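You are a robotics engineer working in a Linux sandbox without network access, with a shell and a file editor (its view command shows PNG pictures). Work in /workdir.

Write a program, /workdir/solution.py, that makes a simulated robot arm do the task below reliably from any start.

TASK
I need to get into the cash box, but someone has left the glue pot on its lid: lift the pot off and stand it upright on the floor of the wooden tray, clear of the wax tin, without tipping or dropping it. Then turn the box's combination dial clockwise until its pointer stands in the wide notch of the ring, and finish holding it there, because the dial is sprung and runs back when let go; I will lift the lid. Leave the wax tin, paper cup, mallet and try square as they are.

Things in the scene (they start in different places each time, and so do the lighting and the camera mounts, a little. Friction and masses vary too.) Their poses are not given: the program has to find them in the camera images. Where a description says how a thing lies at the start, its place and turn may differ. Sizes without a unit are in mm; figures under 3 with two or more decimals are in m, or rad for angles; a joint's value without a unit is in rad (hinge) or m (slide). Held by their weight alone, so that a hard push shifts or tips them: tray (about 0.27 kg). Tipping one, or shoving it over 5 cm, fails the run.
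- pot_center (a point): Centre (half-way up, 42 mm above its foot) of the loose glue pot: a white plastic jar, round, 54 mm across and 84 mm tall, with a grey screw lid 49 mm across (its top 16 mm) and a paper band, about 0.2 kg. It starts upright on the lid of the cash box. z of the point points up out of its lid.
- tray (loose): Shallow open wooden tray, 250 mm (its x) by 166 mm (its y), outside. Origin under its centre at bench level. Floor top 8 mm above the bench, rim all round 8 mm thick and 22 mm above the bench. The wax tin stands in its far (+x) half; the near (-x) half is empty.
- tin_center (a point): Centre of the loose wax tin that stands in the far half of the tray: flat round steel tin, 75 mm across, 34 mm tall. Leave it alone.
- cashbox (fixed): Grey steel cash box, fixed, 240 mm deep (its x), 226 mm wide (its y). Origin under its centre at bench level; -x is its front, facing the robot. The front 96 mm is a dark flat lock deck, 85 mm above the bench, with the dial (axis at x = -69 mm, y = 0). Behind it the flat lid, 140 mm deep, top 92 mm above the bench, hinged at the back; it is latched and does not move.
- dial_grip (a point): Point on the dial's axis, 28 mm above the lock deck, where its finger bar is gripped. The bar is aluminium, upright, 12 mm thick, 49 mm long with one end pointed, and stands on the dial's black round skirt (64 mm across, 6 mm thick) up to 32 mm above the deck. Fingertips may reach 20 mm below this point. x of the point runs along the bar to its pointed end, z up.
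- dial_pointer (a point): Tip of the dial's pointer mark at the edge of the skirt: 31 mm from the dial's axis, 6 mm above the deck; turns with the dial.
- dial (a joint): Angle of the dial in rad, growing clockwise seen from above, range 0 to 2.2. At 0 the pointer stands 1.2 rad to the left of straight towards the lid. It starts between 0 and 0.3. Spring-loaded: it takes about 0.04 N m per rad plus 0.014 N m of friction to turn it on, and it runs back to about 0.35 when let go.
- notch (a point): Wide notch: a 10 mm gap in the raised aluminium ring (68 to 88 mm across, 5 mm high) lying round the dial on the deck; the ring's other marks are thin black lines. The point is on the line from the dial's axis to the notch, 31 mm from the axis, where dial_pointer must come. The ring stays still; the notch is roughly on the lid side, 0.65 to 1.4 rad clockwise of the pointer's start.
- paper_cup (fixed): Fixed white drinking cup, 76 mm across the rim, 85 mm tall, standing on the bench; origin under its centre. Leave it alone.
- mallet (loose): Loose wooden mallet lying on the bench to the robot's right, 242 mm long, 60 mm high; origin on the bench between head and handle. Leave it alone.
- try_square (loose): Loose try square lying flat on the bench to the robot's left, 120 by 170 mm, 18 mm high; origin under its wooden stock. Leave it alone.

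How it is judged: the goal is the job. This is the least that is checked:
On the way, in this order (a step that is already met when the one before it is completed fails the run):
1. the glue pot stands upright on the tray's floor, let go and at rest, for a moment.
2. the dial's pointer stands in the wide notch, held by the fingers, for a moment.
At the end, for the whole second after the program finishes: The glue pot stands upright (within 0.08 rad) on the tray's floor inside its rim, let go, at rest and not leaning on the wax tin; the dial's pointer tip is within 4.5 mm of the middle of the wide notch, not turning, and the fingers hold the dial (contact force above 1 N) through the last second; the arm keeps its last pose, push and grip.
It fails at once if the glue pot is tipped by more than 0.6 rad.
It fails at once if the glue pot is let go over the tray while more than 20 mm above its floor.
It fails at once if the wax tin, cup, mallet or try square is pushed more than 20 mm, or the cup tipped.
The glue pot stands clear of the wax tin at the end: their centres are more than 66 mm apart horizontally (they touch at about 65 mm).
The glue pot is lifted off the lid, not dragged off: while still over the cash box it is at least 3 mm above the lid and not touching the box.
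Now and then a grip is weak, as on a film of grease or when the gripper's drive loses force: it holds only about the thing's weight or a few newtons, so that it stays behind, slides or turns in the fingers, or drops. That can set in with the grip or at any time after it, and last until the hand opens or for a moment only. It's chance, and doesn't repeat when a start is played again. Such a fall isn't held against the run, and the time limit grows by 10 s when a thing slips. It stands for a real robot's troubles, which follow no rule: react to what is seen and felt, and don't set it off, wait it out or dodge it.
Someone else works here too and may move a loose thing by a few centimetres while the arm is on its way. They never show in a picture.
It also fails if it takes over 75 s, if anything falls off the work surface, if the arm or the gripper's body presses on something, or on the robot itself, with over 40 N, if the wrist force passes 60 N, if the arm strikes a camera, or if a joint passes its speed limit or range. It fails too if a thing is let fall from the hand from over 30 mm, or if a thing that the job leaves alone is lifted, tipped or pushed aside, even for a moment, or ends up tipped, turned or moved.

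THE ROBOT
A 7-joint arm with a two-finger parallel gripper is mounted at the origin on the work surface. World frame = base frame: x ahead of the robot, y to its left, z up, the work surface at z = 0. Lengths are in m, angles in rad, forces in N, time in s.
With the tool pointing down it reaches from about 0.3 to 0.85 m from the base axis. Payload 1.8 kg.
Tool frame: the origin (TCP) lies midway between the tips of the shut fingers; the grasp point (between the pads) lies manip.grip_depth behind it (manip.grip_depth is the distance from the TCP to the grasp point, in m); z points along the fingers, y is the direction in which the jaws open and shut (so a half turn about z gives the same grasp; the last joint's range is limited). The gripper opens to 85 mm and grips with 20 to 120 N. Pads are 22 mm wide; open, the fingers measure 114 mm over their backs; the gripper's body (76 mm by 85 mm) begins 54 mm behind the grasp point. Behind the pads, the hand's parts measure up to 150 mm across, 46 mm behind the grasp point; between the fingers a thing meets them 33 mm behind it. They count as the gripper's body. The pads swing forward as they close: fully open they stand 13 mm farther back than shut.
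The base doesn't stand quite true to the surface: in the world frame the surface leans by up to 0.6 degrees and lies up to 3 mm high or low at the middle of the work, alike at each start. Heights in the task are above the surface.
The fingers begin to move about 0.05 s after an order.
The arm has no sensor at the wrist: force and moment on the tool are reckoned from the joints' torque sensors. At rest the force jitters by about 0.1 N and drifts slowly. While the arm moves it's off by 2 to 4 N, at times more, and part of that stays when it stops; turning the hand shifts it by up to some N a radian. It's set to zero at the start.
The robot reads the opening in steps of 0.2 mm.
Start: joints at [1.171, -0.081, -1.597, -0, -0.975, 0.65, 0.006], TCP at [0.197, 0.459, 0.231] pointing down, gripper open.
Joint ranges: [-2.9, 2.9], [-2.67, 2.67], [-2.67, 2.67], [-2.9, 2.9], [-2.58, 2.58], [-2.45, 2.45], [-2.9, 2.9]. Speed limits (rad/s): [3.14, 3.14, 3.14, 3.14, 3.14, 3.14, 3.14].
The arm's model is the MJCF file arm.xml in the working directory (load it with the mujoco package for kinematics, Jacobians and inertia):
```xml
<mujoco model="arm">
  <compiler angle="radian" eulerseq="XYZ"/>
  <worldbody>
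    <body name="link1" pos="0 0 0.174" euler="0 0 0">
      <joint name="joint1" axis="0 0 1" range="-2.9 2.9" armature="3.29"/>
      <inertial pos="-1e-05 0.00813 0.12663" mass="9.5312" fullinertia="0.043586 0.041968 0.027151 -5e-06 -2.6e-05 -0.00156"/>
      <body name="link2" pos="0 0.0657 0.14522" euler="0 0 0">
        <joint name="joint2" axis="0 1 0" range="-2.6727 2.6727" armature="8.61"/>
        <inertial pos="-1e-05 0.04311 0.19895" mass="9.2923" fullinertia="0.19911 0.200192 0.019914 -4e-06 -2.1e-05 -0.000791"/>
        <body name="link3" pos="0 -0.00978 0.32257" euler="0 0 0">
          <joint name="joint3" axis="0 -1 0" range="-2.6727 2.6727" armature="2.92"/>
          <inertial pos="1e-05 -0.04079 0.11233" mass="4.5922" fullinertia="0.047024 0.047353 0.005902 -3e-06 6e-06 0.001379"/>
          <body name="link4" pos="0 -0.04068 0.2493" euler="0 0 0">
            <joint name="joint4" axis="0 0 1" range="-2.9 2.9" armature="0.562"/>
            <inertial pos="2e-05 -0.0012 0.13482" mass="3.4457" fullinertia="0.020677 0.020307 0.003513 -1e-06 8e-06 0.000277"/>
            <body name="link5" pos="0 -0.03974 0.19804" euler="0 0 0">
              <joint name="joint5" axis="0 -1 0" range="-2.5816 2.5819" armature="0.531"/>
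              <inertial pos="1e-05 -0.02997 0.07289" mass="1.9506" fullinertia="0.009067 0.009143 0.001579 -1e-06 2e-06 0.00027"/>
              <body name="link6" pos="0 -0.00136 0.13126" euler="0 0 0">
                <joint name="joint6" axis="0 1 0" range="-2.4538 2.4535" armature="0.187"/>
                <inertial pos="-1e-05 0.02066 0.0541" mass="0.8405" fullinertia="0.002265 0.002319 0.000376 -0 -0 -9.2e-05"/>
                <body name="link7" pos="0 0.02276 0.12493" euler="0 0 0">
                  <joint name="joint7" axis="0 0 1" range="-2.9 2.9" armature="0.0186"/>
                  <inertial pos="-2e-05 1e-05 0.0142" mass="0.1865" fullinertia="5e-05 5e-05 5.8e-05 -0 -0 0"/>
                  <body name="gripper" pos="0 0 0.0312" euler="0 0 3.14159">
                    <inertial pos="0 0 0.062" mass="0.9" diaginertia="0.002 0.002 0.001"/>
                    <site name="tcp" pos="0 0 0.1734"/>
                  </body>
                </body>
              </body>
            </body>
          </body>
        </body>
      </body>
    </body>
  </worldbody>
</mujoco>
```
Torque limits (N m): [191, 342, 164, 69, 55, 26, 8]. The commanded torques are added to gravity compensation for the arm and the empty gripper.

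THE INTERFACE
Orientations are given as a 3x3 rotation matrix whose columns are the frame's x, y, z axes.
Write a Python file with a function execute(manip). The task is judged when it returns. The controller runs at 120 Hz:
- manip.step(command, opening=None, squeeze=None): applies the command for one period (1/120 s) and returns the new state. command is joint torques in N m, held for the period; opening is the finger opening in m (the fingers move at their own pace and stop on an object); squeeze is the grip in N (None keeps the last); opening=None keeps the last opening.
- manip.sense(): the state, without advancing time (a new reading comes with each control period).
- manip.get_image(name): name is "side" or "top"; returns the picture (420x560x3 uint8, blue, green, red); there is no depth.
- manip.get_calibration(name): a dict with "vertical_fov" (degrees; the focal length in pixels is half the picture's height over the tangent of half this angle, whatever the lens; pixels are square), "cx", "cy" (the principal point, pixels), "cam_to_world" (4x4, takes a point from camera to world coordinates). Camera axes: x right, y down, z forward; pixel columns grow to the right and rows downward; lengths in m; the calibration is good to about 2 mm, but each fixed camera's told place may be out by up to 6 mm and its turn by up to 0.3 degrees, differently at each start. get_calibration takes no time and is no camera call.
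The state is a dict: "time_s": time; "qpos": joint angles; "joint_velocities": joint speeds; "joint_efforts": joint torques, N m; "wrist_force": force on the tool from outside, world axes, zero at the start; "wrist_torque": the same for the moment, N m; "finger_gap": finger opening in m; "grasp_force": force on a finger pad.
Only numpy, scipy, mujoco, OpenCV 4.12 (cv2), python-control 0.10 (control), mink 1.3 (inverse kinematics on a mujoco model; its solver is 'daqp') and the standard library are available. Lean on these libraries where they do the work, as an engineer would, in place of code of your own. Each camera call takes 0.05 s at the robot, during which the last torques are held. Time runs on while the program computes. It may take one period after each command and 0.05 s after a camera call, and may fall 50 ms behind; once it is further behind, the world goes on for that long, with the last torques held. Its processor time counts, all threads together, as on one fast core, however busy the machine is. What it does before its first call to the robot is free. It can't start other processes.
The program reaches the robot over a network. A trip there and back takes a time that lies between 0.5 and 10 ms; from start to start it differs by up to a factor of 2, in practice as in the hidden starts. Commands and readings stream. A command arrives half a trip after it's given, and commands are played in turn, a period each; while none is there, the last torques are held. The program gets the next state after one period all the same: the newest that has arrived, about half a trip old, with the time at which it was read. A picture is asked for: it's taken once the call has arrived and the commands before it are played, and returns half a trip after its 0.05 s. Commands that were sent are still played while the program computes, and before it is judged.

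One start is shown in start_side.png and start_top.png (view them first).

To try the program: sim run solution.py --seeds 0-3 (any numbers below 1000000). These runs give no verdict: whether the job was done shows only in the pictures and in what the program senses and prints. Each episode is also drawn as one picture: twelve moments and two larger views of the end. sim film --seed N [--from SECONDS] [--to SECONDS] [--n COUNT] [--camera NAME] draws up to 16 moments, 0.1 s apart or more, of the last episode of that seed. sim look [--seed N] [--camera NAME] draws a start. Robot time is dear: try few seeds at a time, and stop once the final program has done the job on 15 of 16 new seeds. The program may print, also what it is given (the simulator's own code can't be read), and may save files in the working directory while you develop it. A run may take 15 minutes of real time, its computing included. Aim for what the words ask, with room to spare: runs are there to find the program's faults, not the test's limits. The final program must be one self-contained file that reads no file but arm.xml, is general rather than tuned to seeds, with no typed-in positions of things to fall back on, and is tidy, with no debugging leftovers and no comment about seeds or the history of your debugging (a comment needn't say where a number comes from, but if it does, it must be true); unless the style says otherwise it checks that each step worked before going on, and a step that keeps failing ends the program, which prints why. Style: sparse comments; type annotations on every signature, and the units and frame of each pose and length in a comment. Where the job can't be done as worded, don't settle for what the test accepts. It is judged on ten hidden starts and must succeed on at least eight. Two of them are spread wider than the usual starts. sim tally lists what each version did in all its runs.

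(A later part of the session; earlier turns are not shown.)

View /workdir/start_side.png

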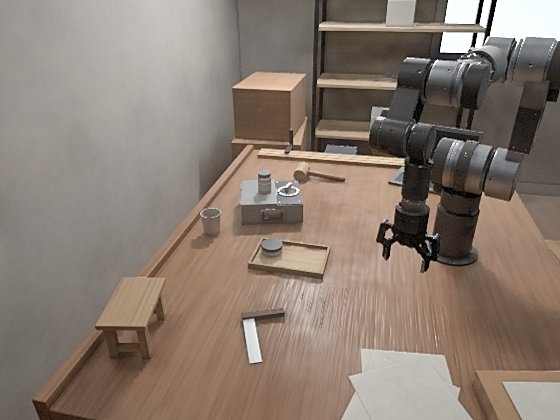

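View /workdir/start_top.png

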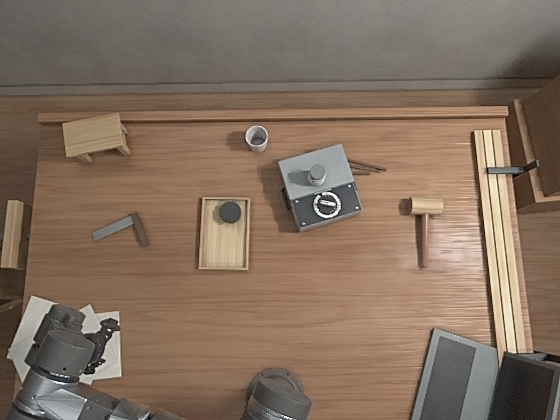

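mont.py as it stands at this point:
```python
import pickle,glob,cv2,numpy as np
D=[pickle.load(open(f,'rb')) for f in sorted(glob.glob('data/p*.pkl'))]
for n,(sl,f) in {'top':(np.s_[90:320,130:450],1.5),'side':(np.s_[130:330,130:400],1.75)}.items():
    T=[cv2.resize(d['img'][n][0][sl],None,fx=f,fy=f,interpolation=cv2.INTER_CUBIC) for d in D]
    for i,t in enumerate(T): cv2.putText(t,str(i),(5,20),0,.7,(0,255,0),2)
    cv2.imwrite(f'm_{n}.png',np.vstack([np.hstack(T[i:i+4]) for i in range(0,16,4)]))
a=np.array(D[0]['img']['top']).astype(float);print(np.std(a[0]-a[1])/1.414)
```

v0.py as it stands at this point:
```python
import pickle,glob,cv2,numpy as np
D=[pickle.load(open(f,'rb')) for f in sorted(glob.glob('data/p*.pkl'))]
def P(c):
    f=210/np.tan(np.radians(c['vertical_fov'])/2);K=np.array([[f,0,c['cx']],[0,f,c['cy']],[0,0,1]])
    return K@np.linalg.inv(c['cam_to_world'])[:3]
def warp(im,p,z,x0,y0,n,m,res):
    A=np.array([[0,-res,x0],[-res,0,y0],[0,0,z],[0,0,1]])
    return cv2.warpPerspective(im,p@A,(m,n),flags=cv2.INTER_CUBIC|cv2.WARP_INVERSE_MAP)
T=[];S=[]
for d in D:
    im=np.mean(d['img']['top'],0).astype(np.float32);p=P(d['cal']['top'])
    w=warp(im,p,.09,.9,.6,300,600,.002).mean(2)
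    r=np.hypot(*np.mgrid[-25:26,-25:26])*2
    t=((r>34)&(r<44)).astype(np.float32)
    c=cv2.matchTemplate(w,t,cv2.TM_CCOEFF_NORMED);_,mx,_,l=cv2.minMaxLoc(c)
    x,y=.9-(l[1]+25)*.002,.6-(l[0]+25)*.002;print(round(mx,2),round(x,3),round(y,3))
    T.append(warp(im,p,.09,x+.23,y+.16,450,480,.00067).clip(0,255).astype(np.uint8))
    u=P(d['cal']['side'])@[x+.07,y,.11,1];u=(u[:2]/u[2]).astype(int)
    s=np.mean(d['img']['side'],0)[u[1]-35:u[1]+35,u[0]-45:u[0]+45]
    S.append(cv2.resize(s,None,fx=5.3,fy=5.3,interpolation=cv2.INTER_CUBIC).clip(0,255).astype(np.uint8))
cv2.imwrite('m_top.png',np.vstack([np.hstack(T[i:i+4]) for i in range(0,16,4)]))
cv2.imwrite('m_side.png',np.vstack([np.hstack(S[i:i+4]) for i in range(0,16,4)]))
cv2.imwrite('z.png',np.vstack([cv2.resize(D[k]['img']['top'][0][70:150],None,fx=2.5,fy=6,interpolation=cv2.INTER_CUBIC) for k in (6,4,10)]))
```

```bash
cd /workdir; cat > part_vision.py <<'E'
"""Move the glue pot from the cash box into the tray, then turn the dial to the notch and hold it.

Lengths are in m and angles in rad. Poses are in the world (base) frame unless noted;
a planar pose is (x, y, yaw), with yaw counter-clockwise seen from above.
"""
from collections.abc import Callable
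from dataclasses import dataclass
from typing import Any

import cv2
import mink
import mujoco
import numpy as np
from scipy.spatial.transform import Rotation

Array = np.ndarray

# Sizes in m; heights (_Z) are above the bench.
POT_RADIUS, POT_HEIGHT, CAP_RADIUS, CAP_HEIGHT = 0.027, 0.084, 0.0245, 0.016
TRAY_HALF, TRAY_WALL, FLOOR_Z, RIM_Z = np.array([0.125, 0.083]), 0.008, 0.008, 0.022
TIN_RADIUS, TIN_Z = 0.0375, 0.042
BOX_HALF, DECK_Z, LID_Z, RING_Z, BAR_Z = np.array([0.120, 0.113]), 0.085, 0.092, 0.090, 0.117
RING_RADII, BAR_LENGTH, BAR_THICKNESS = (0.034, 0.044), 0.049, 0.012
DIAL_X, LID_FRONT_X = -0.069, -0.020  # m, box frame
WORKSPACE = np.array([[0.15, -0.65], [0.95, 0.65]])  # m, world: corners of the searched area


class StepFailed(Exception):
    """A step could not be done; the message says why."""


def heading(angle: float | Array) -> Array:
    return np.stack([np.cos(angle), np.sin(angle)], axis=-1)


def at_height(xy: Array, z: float) -> Array:
    return np.concatenate([xy, np.full((*np.shape(xy)[:-1], 1), z)], axis=-1)


def to_world(pose: Array, xy: Array) -> Array:
    """Points (m) from the frame of a planar pose to the world."""
    return pose[:2] + xy @ heading(pose[2] + np.array([0, np.pi / 2]))


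def to_local(pose: Array, xy: Array) -> Array:
    """Points (m) from the world to the frame of a planar pose."""
    return (xy - pose[:2]) @ heading(pose[2] + np.array([0, np.pi / 2])).T


def grid(*axes: Array) -> Array:
    return np.stack(np.meshgrid(*axes, indexing="ij"), axis=-1).reshape(-1, len(axes))


def span(reach: float, step: float) -> Array:
    count = round(reach / step)
    return np.arange(-count, count + 1) * step


# An outline is an (n, 2, 3) array: the two ends of n short edge pieces, in m in the thing's frame.
def polyline(points: Array) -> Array:
    return np.stack([points[:-1], points[1:]], axis=1)


def line(start: Array, end: Array, pieces: int) -> Array:
    return polyline(np.linspace(start, end, pieces + 1))


def arc(radius: float, z: float, pieces: int, middle: float = 0.0, half: float = np.pi) -> Array:
    return polyline(at_height(radius * heading(middle + np.linspace(-half, half, pieces + 1)), z))


def rectangle(low: Array, high: Array, z: float, pieces: int) -> Array:
    corners = at_height(np.array([low, [high[0], low[1]], high, [low[0], high[1]], low]), z)
    return np.concatenate([line(a, b, pieces) for a, b in polyline(corners)])


class Camera:
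    def __init__(self, calibration: dict[str, Any], rows: int = 420) -> None:
        focal = rows / 2 / np.tan(np.radians(calibration["vertical_fov"]) / 2)
        intrinsics = np.array([[focal, 0, calibration["cx"]], [0, focal, calibration["cy"]], [0, 0, 1]])
        to_world_frame = np.asarray(calibration["cam_to_world"])
        self.position = to_world_frame[:3, 3]  # m, world
        self.matrix = intrinsics @ np.linalg.inv(to_world_frame)[:3]

    def project(self, points: Array) -> Array:
        """World points (m) to pixels (column, row)."""
        image = points @ self.matrix[:, :3].T + self.matrix[:, 3]
        return image[..., :2] / image[..., 2:]

    def correct(self, seen: Array, actual: Array) -> None:
        """Shift the calibration so that what seemed to be at `seen` is at `actual` (m, world)."""
        self.matrix[:2] += np.outer(self.project(seen) - self.project(actual), self.matrix[2])


class View:
    """One picture with the camera that took it."""

    def __init__(self, camera: Camera, image: Array) -> None:
        self.camera = camera
        self.image = image.astype(np.float32)
        self.grey = cv2.cvtColor(self.image, cv2.COLOR_BGR2GRAY)
        smooth = cv2.GaussianBlur(cv2.log(self.image + 20), (5, 5), 0.6)
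        self.slopes = [cv2.Scharr(smooth, cv2.CV_32F, *order, scale=1 / 32) for order in ((1, 0), (0, 1))]

    def sample(self, layer: Array, points: Array) -> Array:
        """Values of an image layer at an (m, n, 3) array of world points (m)."""
        return cv2.remap(layer, self.camera.project(points).astype(np.float32), None, cv2.INTER_LINEAR)

    def edge_score(self, outline: Array, poses: Array) -> Array:
        """How well the picture's edges follow the outline at each (x, y, z, yaw); 0 is chance, 1 ideal."""
        cos, sin = heading(poses[:, 3]).T
        matrix = self.camera.matrix
        turned_x = np.outer(cos, matrix[:, 0]) + np.outer(sin, matrix[:, 1])
        turned_y = np.outer(cos, matrix[:, 1]) - np.outer(sin, matrix[:, 0])
        origin = poses[:, :3] @ matrix[:, :3].T + matrix[:, 3]
        posed = np.stack([turned_x, turned_y, np.broadcast_to(matrix[:, 2], origin.shape), origin], axis=-1)
        posed = posed.transpose(1, 0, 2).astype(np.float32)
        start, end = (posed @ at_height(outline[:, k], 1.0).T.astype(np.float32) for k in (0, 1))
        start, end = start[:2] / start[2], end[:2] / end[2]
        along = (end - start) / (cv2.magnitude(*(end - start)) + 1e-6)
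        du, dv = (cv2.remap(slope, *(start + end) / 2, cv2.INTER_LINEAR) for slope in self.slopes)
        uu, vv, uv = (np.einsum("ijk,ijk->ij", a, b) for a, b in ((du, du), (dv, dv), (du, dv)))
        across = uu * along[1] ** 2 + vv * along[0] ** 2 - 2 * uv * along[0] * along[1]
        energy = uu + vv + 1e-6
        strength = np.sqrt(energy)
        return np.mean((2 * across / energy - 1) * strength / (strength + 0.1), axis=1)


def refine(score: Callable[[Array], Array], pose: Array, steps: Array, rounds: int = 4) -> tuple[Array, float]:
    """Climb from a pose to the best score on ever finer grids; a zero step keeps that coordinate."""
    offsets = grid(*[np.arange(-2, 3) * step if step else np.zeros(1) for step in steps])
    for level in range(rounds):
        poses = pose + offsets / 2 ** level
        scores = score(poses)
        pose = poses[np.argmax(scores)]
    return pose, float(scores.max())


def search(view: View, layer: Array, z: float, pattern: Callable[[Array], Array], reach: float,
           step: float, yaws: Array) -> tuple[Array, float]:
    """Planar pose at which a pattern, given in its own frame, best matches the plane at height z."""
    xs, ys = (np.arange(low, high, step) for low, high in WORKSPACE.T)
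    plane = view.sample(layer, at_height(grid(xs, ys), z).reshape(len(xs), len(ys), 3))
    offsets = span(reach, step)
    cells, size = grid(offsets, offsets), len(offsets)
    best = (np.zeros(3), -1.0)
    for yaw in yaws:
        template = pattern(to_local(np.array([0, 0, yaw]), cells)).reshape(size, size).astype(np.float32)
        _, score, _, (j, i) = cv2.minMaxLoc(cv2.matchTemplate(plane, template, cv2.TM_CCOEFF_NORMED))
        if score > best[1]:
            best = (np.array([xs[i + size // 2], ys[j + size // 2], yaw]), score)
    return best


BOX_OUTLINE = np.concatenate([
    rectangle(np.array([LID_FRONT_X, -BOX_HALF[1]]), BOX_HALF, LID_Z, 16),
    rectangle(-BOX_HALF, np.array([LID_FRONT_X, BOX_HALF[1]]), DECK_Z, 8),
    *(arc(radius, RING_Z, 24) + [DIAL_X, 0, 0] for radius in RING_RADII)])
TRAY_OUTLINE = np.concatenate([rectangle(-half, half, RIM_Z, 14) for half in (TRAY_HALF, TRAY_HALF - TRAY_WALL)])


def find_box(view: View) -> Array:
    """Planar pose of the cash box, found by its ring and then by its edges."""
    def ring(xy: Array) -> Array:
        radius = np.hypot(*xy.T)
        return (radius > RING_RADII[0]) & (radius < RING_RADII[1])

    axis, match = search(view, view.grey, RING_Z, ring, 0.05, 0.002, np.zeros(1))
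    yaws = span(1.5, 0.015)
    poses = np.column_stack([at_height(axis[:2] - DIAL_X * heading(yaws), 0.0), yaws])
    pose = poses[np.argmax(view.edge_score(BOX_OUTLINE, poses))]
    pose, score = refine(lambda p: view.edge_score(BOX_OUTLINE, p), pose, np.array([0.001, 0.001, 0, 0.01]))
    DBG('box', match, score)
    if match < 0.4 or score < 0.2:
        raise StepFailed("the cash box is not to be seen")
    return pose[[0, 1, 3]]


def align_to_box(view: View, box: Array) -> None:
    """Correct a camera's calibration so that it sees the box at the given planar pose."""
    actual = np.insert(box, 2, 0.0)
    poses = actual + grid(span(0.03, 0.002), [0.0], span(0.03, 0.002), [0.0])
    pose = poses[np.argmax(view.edge_score(BOX_OUTLINE, poses))]
    pose, score = refine(lambda p: view.edge_score(BOX_OUTLINE, p), pose, np.array([0.001, 0, 0.001, 0]))
    DBG('align', score, (pose - actual)[[0, 2]] * 1000)
    view.camera.correct(pose[:3] + [0, 0, LID_Z], actual[:3] + [0, 0, LID_Z])


@dataclass
class Dial:
    axis: Array  # m, world xy
    pointer: float  # rad, world yaw
    notch: float  # rad, world yaw


def find_dial(view: View, box: Array) -> Dial:
    def brightness(cells: Array, z: float, poses: Array) -> Array:
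        turned = (cells[:, 0] + 1j * cells[:, 1]) * np.exp(1j * poses[:, 2:])
        xy = np.stack([turned.real, turned.imag], axis=-1) + poses[:, None, :2]
        return view.sample(view.grey, at_height(xy, z)).mean(axis=1)

    def band(radii: Array, angles: Array) -> Array:
        radius, angle = grid(radii, angles).T
        return radius[:, None] * heading(angle)

    def ring_contrast(poses: Array) -> Array:
        angles = np.linspace(0, 2 * np.pi, 72, endpoint=False)
        return (brightness(band(middle + span(0.003, 0.0015), angles), RING_Z, poses)
                - brightness(band(middle + np.array([-0.0075, 0.0075]), angles), RING_Z, poses))

    def bar_contrast(poses: Array) -> Array:
        along = span(0.018, 0.002)
        return (brightness(grid(along, span(0.004, 0.001)), BAR_Z, poses)
                - brightness(grid(along, np.array([-0.010, -0.008, 0.008, 0.010])), BAR_Z, poses))

    middle = np.mean(RING_RADII)
    guess = np.append(to_world(box, np.array([DIAL_X, 0.0])), 0.0)
    axis = refine(ring_contrast, guess, np.array([0.001, 0.001, 0]))[0][:2]

    poses = at_height(np.tile(axis, (181, 1)), 0.0)
    poses[:, 2] = box[2] + span(0.9, 0.01)
    gap = brightness(band(middle + span(0.003, 0.001), span(0.11, 0.01)), RING_Z, poses)
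    notch, depth = poses[np.argmin(gap), 2], 1 - gap.min() / np.median(gap)

    poses[:, 2] = box[2] + 0.5 + span(0.9, 0.01)
    bar, contrast = refine(bar_contrast, poses[np.argmax(bar_contrast(poses))], np.array([0.0005, 0.0005, 0.02]))
    DBG('dial', depth, contrast / np.median(gap), 'notch', notch - box[2], 'ptr', bar[2] - box[2], 'turn', bar[2] - notch, (axis - guess[:2]) * 1000)
    if depth < 0.25 or contrast < 0.2 * np.median(gap):
        raise StepFailed("the dial's notch or bar is not to be seen")
    return Dial(axis, bar[2], notch)


@dataclass
class Tray:
    pose: Array  # planar pose
    tin: Array  # m, world xy
    score: float

    def margin(self, xy: Array) -> Array:
        """Room (m) between a pot at world xy and the nearer of rim and tin."""
        to_rim = np.min(TRAY_HALF - TRAY_WALL - np.abs(to_local(self.pose, xy)), axis=-1)
        return np.minimum(to_rim, np.linalg.norm(xy - self.tin, axis=-1) - TIN_RADIUS) - POT_RADIUS

    def free_spot(self) -> Array:
        """World xy (m) on the centre line with the most room around it."""
        spots = to_world(self.pose, grid(span(TRAY_HALF[0], 0.001), [0.0]))
        return spots[np.argmax(self.margin(spots))]


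def track_tray(view: View, near: Array, reach: float, turn: float) -> Tray:
    """The tray within `reach` (m) and `turn` (rad) of a planar pose."""
    shifts = span(reach, 0.004)
    poses = np.insert(near, 2, 0.0) + grid(shifts, shifts, [0.0], span(turn, 0.04))
    pose = poses[np.argmax(view.edge_score(TRAY_OUTLINE[::2], poses))]
    pose, score = refine(lambda p: view.edge_score(TRAY_OUTLINE, p), pose, np.array([0.002, 0.002, 0, 0.02]))
    pose = pose[[0, 1, 3]]
    room = TRAY_HALF - TRAY_WALL - TIN_RADIUS + 0.004
    spots = to_world(pose, grid(span(room[0], 0.002), span(room[1], 0.002)))
    scores = view.edge_score(arc(TIN_RADIUS, TIN_Z, 32), np.pad(spots, ((0, 0), (0, 2))))
    DBG('tray', score, 'tin', scores.max(), pose, to_local(pose, spots[np.argmax(scores)]))
    return Tray(pose, spots[np.argmax(scores)], min(score, scores.max()))


def find_tray(view: View) -> Tray:
    """The tray, found by its wood being yellower than the bench and then by its edges."""
    blue, green, red = cv2.split(cv2.GaussianBlur(view.image, (5, 5), 1.0))
    hue = (green - blue) / (np.abs(red - blue) + 8) * np.clip((red - blue) / (0.2 * red + 1), 0, 1)
    yellow = np.maximum(hue, np.median(hue))
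    pose, match = search(view, yellow, RIM_Z, lambda xy: np.all(np.abs(xy) < TRAY_HALF, axis=1),
                         0.15, 0.008, span(1.2, 0.12))
    DBG('traysearch', match, pose)
    tray = track_tray(view, pose, 0.028, 0.2)
    if tray.score < 0.15:
        raise StepFailed("the tray and its tin are not to be seen")
    return tray


def pot_outline(camera: Camera, foot: Array) -> Array:
    """The edges that a camera sees of an upright pot near `foot` (m, world), relative to its foot."""
    dx, dy, _ = camera.position - foot
    facing, shoulder = np.arctan2(dy, dx), POT_HEIGHT - CAP_HEIGHT
    flanks = POT_RADIUS * heading(facing + np.array([-1, 1]) * np.pi / 2)
    steep = np.hypot(dx, dy) < camera.position[2] - foot[2]
    return np.concatenate([
        arc(CAP_RADIUS, POT_HEIGHT, 20),
        arc(CAP_RADIUS, shoulder, 4 if steep else 10, facing, 1.3),
        arc(POT_RADIUS, 0.0, 10, facing, 1.4),
        *(line(at_height(xy, 0.003), at_height(xy, shoulder - 0.005), 3 if steep else 8) for xy in flanks)])


def match_pot(views: list[View], feet: Array, steps: Array) -> tuple[Array, float]:
    """The best of the candidate pot feet (m, world), refined by `steps` (m, world axes), and its score."""
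    outlines = [pot_outline(view.camera, feet.mean(axis=0)) for view in views]

    def score(poses: Array) -> Array:
        return np.mean([view.edge_score(outline, poses) for view, outline in zip(views, outlines)], axis=0)

    poses = at_height(feet, 0.0)
    pose, best = refine(score, poses[np.argmax(score(poses))], np.append(steps, 0), rounds=3)
    return pose[:3], best
E
cat > v1.py <<'E'
import pickle,glob,time,numpy as np
np.set_printoptions(precision=3,suppress=True,linewidth=200)
def DBG(*a): print('  ',*[round(float(x),3) if isinstance(x,(float,np.floating)) else x for x in a],end=';')
exec(open('part_vision.py').read());cv2.setNumThreads(1)
D=[pickle.load(open(f,'rb')) for f in sorted(glob.glob('data/p*.pkl'))]
def draw(v,items,c,half,f):
    u=v.camera.project(c).astype(int);o=u-half
    im=cv2.getRectSubPix(v.image,(2*half[0]+1,2*half[1]+1),(float(u[0]),float(u[1])))
    im=cv2.resize(im,None,fx=f,fy=f,interpolation=cv2.INTER_CUBIC).clip(0,255).astype(np.uint8)
    for p in items:
        for q in v.camera.project(p.reshape(-1,3)): cv2.circle(im,tuple(((q-o+.5)*f).astype(int).tolist()),1,(0,255,0),-1)
    return im
def posed(o,p): return np.concatenate([to_world(p,o[...,:2]),o[...,2:]],-1)
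if __name__=='__main__':
  A=[];B=[]
  for i,d in enumerate(D):
    print('\n',i,end='');ts=[time.process_time()]
    top,side=(View(Camera(d['cal'][n]),np.mean(d['img'][n][:2],0)) for n in('top','side'));ts.append(time.process_time())
    box=find_box(top);ts.append(time.process_time());align_to_box(side,box);dial=find_dial(top,box);ts.append(time.process_time());print();tray=find_tray(top);ts.append(time.process_time())
    feet=at_height(to_world(box,grid(np.arange(-.02,.12,.003),span(.113,.003))),LID_Z)
    st=np.array([.0015,.0015,0])
    pot,sc=match_pot([top,side],feet,st);ts.append(time.process_time())
    p1,s1=match_pot([top],feet,st);p2,s2=match_pot([side],feet,st)
    print('\n   pot',to_local(box,pot[:2]),round(sc,2),round(s1,2),round(s2,2),(p1-pot)*1e3,(p2-pot)*1e3,np.diff(ts))
    it=[posed(BOX_OUTLINE[:96],box),posed(TRAY_OUTLINE,tray.pose),arc(TIN_RADIUS,TIN_Z,20)+[*tray.tin,0],at_height(dial.axis+np.outer([.034,.044,.054],heading(dial.notch)),RING_Z),at_height(dial.axis+np.outer([-.03,0,.03],heading(dial.pointer)),BAR_Z)]
    A.append(draw(top,it+[pot_outline(top.camera,pot)+pot],at_height((box[:2]+tray.pose[:2])/2,.05),np.array([105,55]),3))
    B.append(draw(side,it[:1]+[pot_outline(side.camera,pot)+pot],pot,np.array([45,35]),5))
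  cv2.imwrite('m_top.png',np.vstack([np.hstack(A[i:i+3]) for i in range(0,15,3)]))
  cv2.imwrite('m_side.png',np.vstack([np.hstack(B[i:i+4]) for i in range(0,16,4)]))
E
OMP_NUM_THREADS=1 OPENBLAS_NUM_THREADS=1 python v1.py
```

View /workdir/m_top.png

View /workdir/m_side.png

```text

 0   box 0.7 0.688;   align 0.561 [-6.    -4.625];   dial 0.682 0.748 notch 0.2 ptr 1.157 turn 0.958 [-1.375 -1.25 ];
   traysearch 0.777 [0.606 0.182 0.12 ];   tray 0.671 tin 0.671 [0.607 0.185 0.11 ] [ 0.064 -0.008];
   pot [0.026 0.024] 0.5 0.4 0.65 [3.    1.125 0.   ] [-0.618  2.004  0.   ] [0.031 0.03  0.014 0.021 0.012]

 1   box 0.638 0.669;   align 0.562 [2.    2.375];   dial 0.54 0.851 notch -0.06 ptr 1.108 turn 1.167 [ 1.125 -0.375];
   traysearch 0.771 [ 0.55  -0.202  0.   ];   tray 0.717 tin 0.705 [ 0.548 -0.207 -0.048] [ 0.062 -0.012];
   pot [ 0.058 -0.022] 0.47 0.51 0.43 [0. 0. 0.] [-0.75 -0.75  0.  ] [0.014 0.012 0.013 0.016 0.011]

 2   box 0.706 0.705;   align 0.487 [ 3.625 -4.75 ];   dial 0.694 0.69 notch 0.0 ptr 1.062 turn 1.062 [-1.125 -1.   ];
   traysearch 0.832 [ 0.622  0.174 -0.24 ];   tray 0.664 tin 0.723 [ 0.616  0.174 -0.217] [ 0.07  -0.006];
   pot [ 0.049 -0.006] 0.48 0.43 0.55 [-0.375  0.     0.   ] [ 1.666 -2.446  0.   ] [0.005 0.016 0.013 0.017 0.011]

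 3   box 0.674 0.655;   align 0.459 [11.875 -5.75 ];   dial 0.653 0.693 notch 0.0 ptr 0.897 turn 0.897 [-0.25  0.75];
   traysearch 0.813 [ 0.622  0.11  -0.12 ];   tray 0.643 tin 0.639 [ 0.626  0.11  -0.165] [ 0.07  -0.014];
   pot [0.056 0.053] 0.46 0.42 0.55 [ 1.407 -1.117  0.   ] [-3.274 -2.54   0.   ] [0.005 0.013 0.013 0.016 0.011]

 4   box 0.656 0.658;   align 0.527 [-1.875  1.75 ];   dial 0.601 0.823 notch 0.0 ptr 0.9 turn 0.9 [-0.125  0.   ];
   traysearch 0.816 [ 0.574 -0.178 -0.24 ];   tray 0.735 tin 0.726 [ 0.575 -0.175 -0.172] [0.066 0.012];
   pot [0.05  0.027] 0.51 0.47 0.55 [ 0.375 -0.019  0.   ] [-1.125  0.375  0.   ] [0.004 0.016 0.013 0.016 0.011]

 5   box 0.707 0.687;   align 0.546 [ 0.25 -6.75];   dial 0.73 0.71 notch 0.02 ptr 1.103 turn 1.083 [-0.75   2.125];
   traysearch 0.82 [ 0.51 -0.29 -0.24];   tray 0.717 tin 0.805 [ 0.512 -0.289 -0.235] [0.066 0.01 ];
   pot [0.063 0.045] 0.48 0.57 0.44 [-0.42   1.875  0.   ] [ 0.84  -3.749  0.   ] [0.004 0.014 0.013 0.016 0.011]

 6   box 0.681 0.62;   align 0.531 [2.75 1.25];   dial 0.709 0.648 notch -0.17 ptr 1.175 turn 1.345 [ 0.125 -1.25 ];
   traysearch 0.798 [ 0.478  0.286 -0.12 ];   tray 0.766 tin 0.557 [ 0.483  0.288 -0.08 ] [0.058 0.016];
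   pot [0.064 0.036] 0.34 0.31 0.47 [-55.94   61.637   0.   ] [-6.366  0.322  0.   ] [0.006 0.014 0.013 0.016 0.011]

 7   box 0.672 0.671;   align 0.629 [ 5.75  -2.625];   dial 0.617 0.786 notch -0.11 ptr 1.15 turn 1.26 [-0.625  1.   ];
   traysearch 0.813 [ 0.574 -0.17   0.12 ];   tray 0.67 tin 0.73 [ 0.578 -0.167  0.163] [0.068 0.008];
   pot [0.044 0.001] 0.54 0.46 0.67 [1.665 0.773 0.   ] [-1.125  1.5    0.   ] [0.005 0.014 0.013 0.016 0.011]

 8   box 0.718 0.671;   align 0.482 [-7.125  6.75 ];   dial 0.577 0.712 notch -0.1 ptr 1.165 turn 1.265 [-1.375 -1.125];
   traysearch 0.829 [ 0.582  0.198 -0.12 ];   tray 0.776 tin 0.564 [ 0.586  0.199 -0.065] [0.064 0.006];
   pot [0.032 0.035] 0.56 0.44 0.7 [-0.375 -1.125  0.   ] [1.289 1.239 0.   ] [0.007 0.017 0.013 0.017 0.011]

 9   box 0.707 0.713;   align 0.526 [ -2.75 -14.75];   dial 0.65 0.71 notch -0.19 ptr 0.97 turn 1.16 [-0.625  1.875];
   traysearch 0.807 [ 0.614 -0.146  0.24 ];   tray 0.699 tin 0.791 [ 0.618 -0.14   0.205] [ 0.068 -0.008];
   pot [0.06  0.054] 0.5 0.55 0.47 [ 0.372 -0.244  0.   ] [-0.506  3.372  0.   ] [0.005 0.014 0.013 0.016 0.011]

 10   box 0.731 0.644;   align 0.512 [-0.875 -7.75 ];   dial 0.614 0.655 notch 0.08 ptr 0.93 turn 0.85 [-0.625  0.   ];
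   traysearch 0.835 [0.55 0.19 0.12];   tray 0.717 tin 0.441 [0.546 0.186 0.168] [ 0.066 -0.02 ];
   pot [0.058 0.035] 0.45 0.35 0.57 [0.375 0.75  0.   ] [-0.99  -1.122  0.   ] [0.006 0.013 0.013 0.017 0.011]

 11   box 0.663 0.693;   align 0.442 [14.375  3.375];   dial 0.646 0.622 notch 0.09 ptr 1.165 turn 1.075 [0.5 0. ];
   traysearch 0.804 [ 0.414  0.142 -0.24 ];   tray 0.732 tin 0.675 [ 0.416  0.142 -0.182] [0.066 0.016];
   pot [ 0.034 -0.033] 0.44 0.39 0.57 [ 3.55  -6.582  0.   ] [ 0.65  -2.728  0.   ] [0.005 0.014 0.013 0.017 0.012]

 12   box 0.697 0.736;   align 0.573 [2.5 1. ];   dial 0.707 0.674 notch -0.12 ptr 0.885 turn 1.005 [0.375 0.   ];
   traysearch 0.802 [ 0.502 -0.242 -0.24 ];   tray 0.713 tin 0.715 [ 0.503 -0.237 -0.197] [ 0.07  -0.012];
   pot [ 0.037 -0.008] 0.53 0.59 0.51 [-2.236 -1.215  0.   ] [0. 0. 0.] [0.006 0.015 0.013 0.017 0.011]

 13   box 0.691 0.68;   align 0.534 [-7.875 -1.5  ];   dial 0.599 0.739 notch -0.17 ptr 0.95 turn 1.12 [-0.375  1.125];
   traysearch 0.812 [ 0.614 -0.106 -0.24 ];   tray 0.695 tin 0.683 [ 0.613 -0.108 -0.25 ] [0.06  0.016];
   pot [0.042 0.037] 0.5 0.57 0.43 [-0.258  0.079  0.   ] [ 0.75  -0.375  0.   ] [0.005 0.016 0.013 0.016 0.011]

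 14   box 0.678 0.753;   align 0.553 [5.875 1.75 ];   dial 0.716 0.624 notch 0.11 ptr 0.9 turn 0.79 [-0.75  0.25];
   traysearch 0.839 [ 0.622 -0.154  0.12 ];   tray 0.744 tin 0.6 [ 0.622 -0.155  0.115] [0.066 0.022];
   pot [ 0.055 -0.009] 0.52 0.56 0.49 [-0.75  -0.375  0.   ] [0.375 1.5   0.   ] [0.005 0.015 0.013 0.016 0.011]

 15   box 0.687 0.642;   align 0.557 [-4.875  0.   ];   dial 0.63 0.696 notch 0.08 ptr 0.932 turn 0.852 [-1.5  -1.25];
   traysearch 0.838 [ 0.542  0.286 -0.12 ];   tray 0.71 tin 0.711 [ 0.543  0.288 -0.075] [0.062 0.002];
   pot [ 0.063 -0.054] 0.45 0.42 0.49 [ 1.875 -1.5    0.   ] [-0.508  0.738  0.   ] [0.005 0.016 0.013 0.016 0.011]
```

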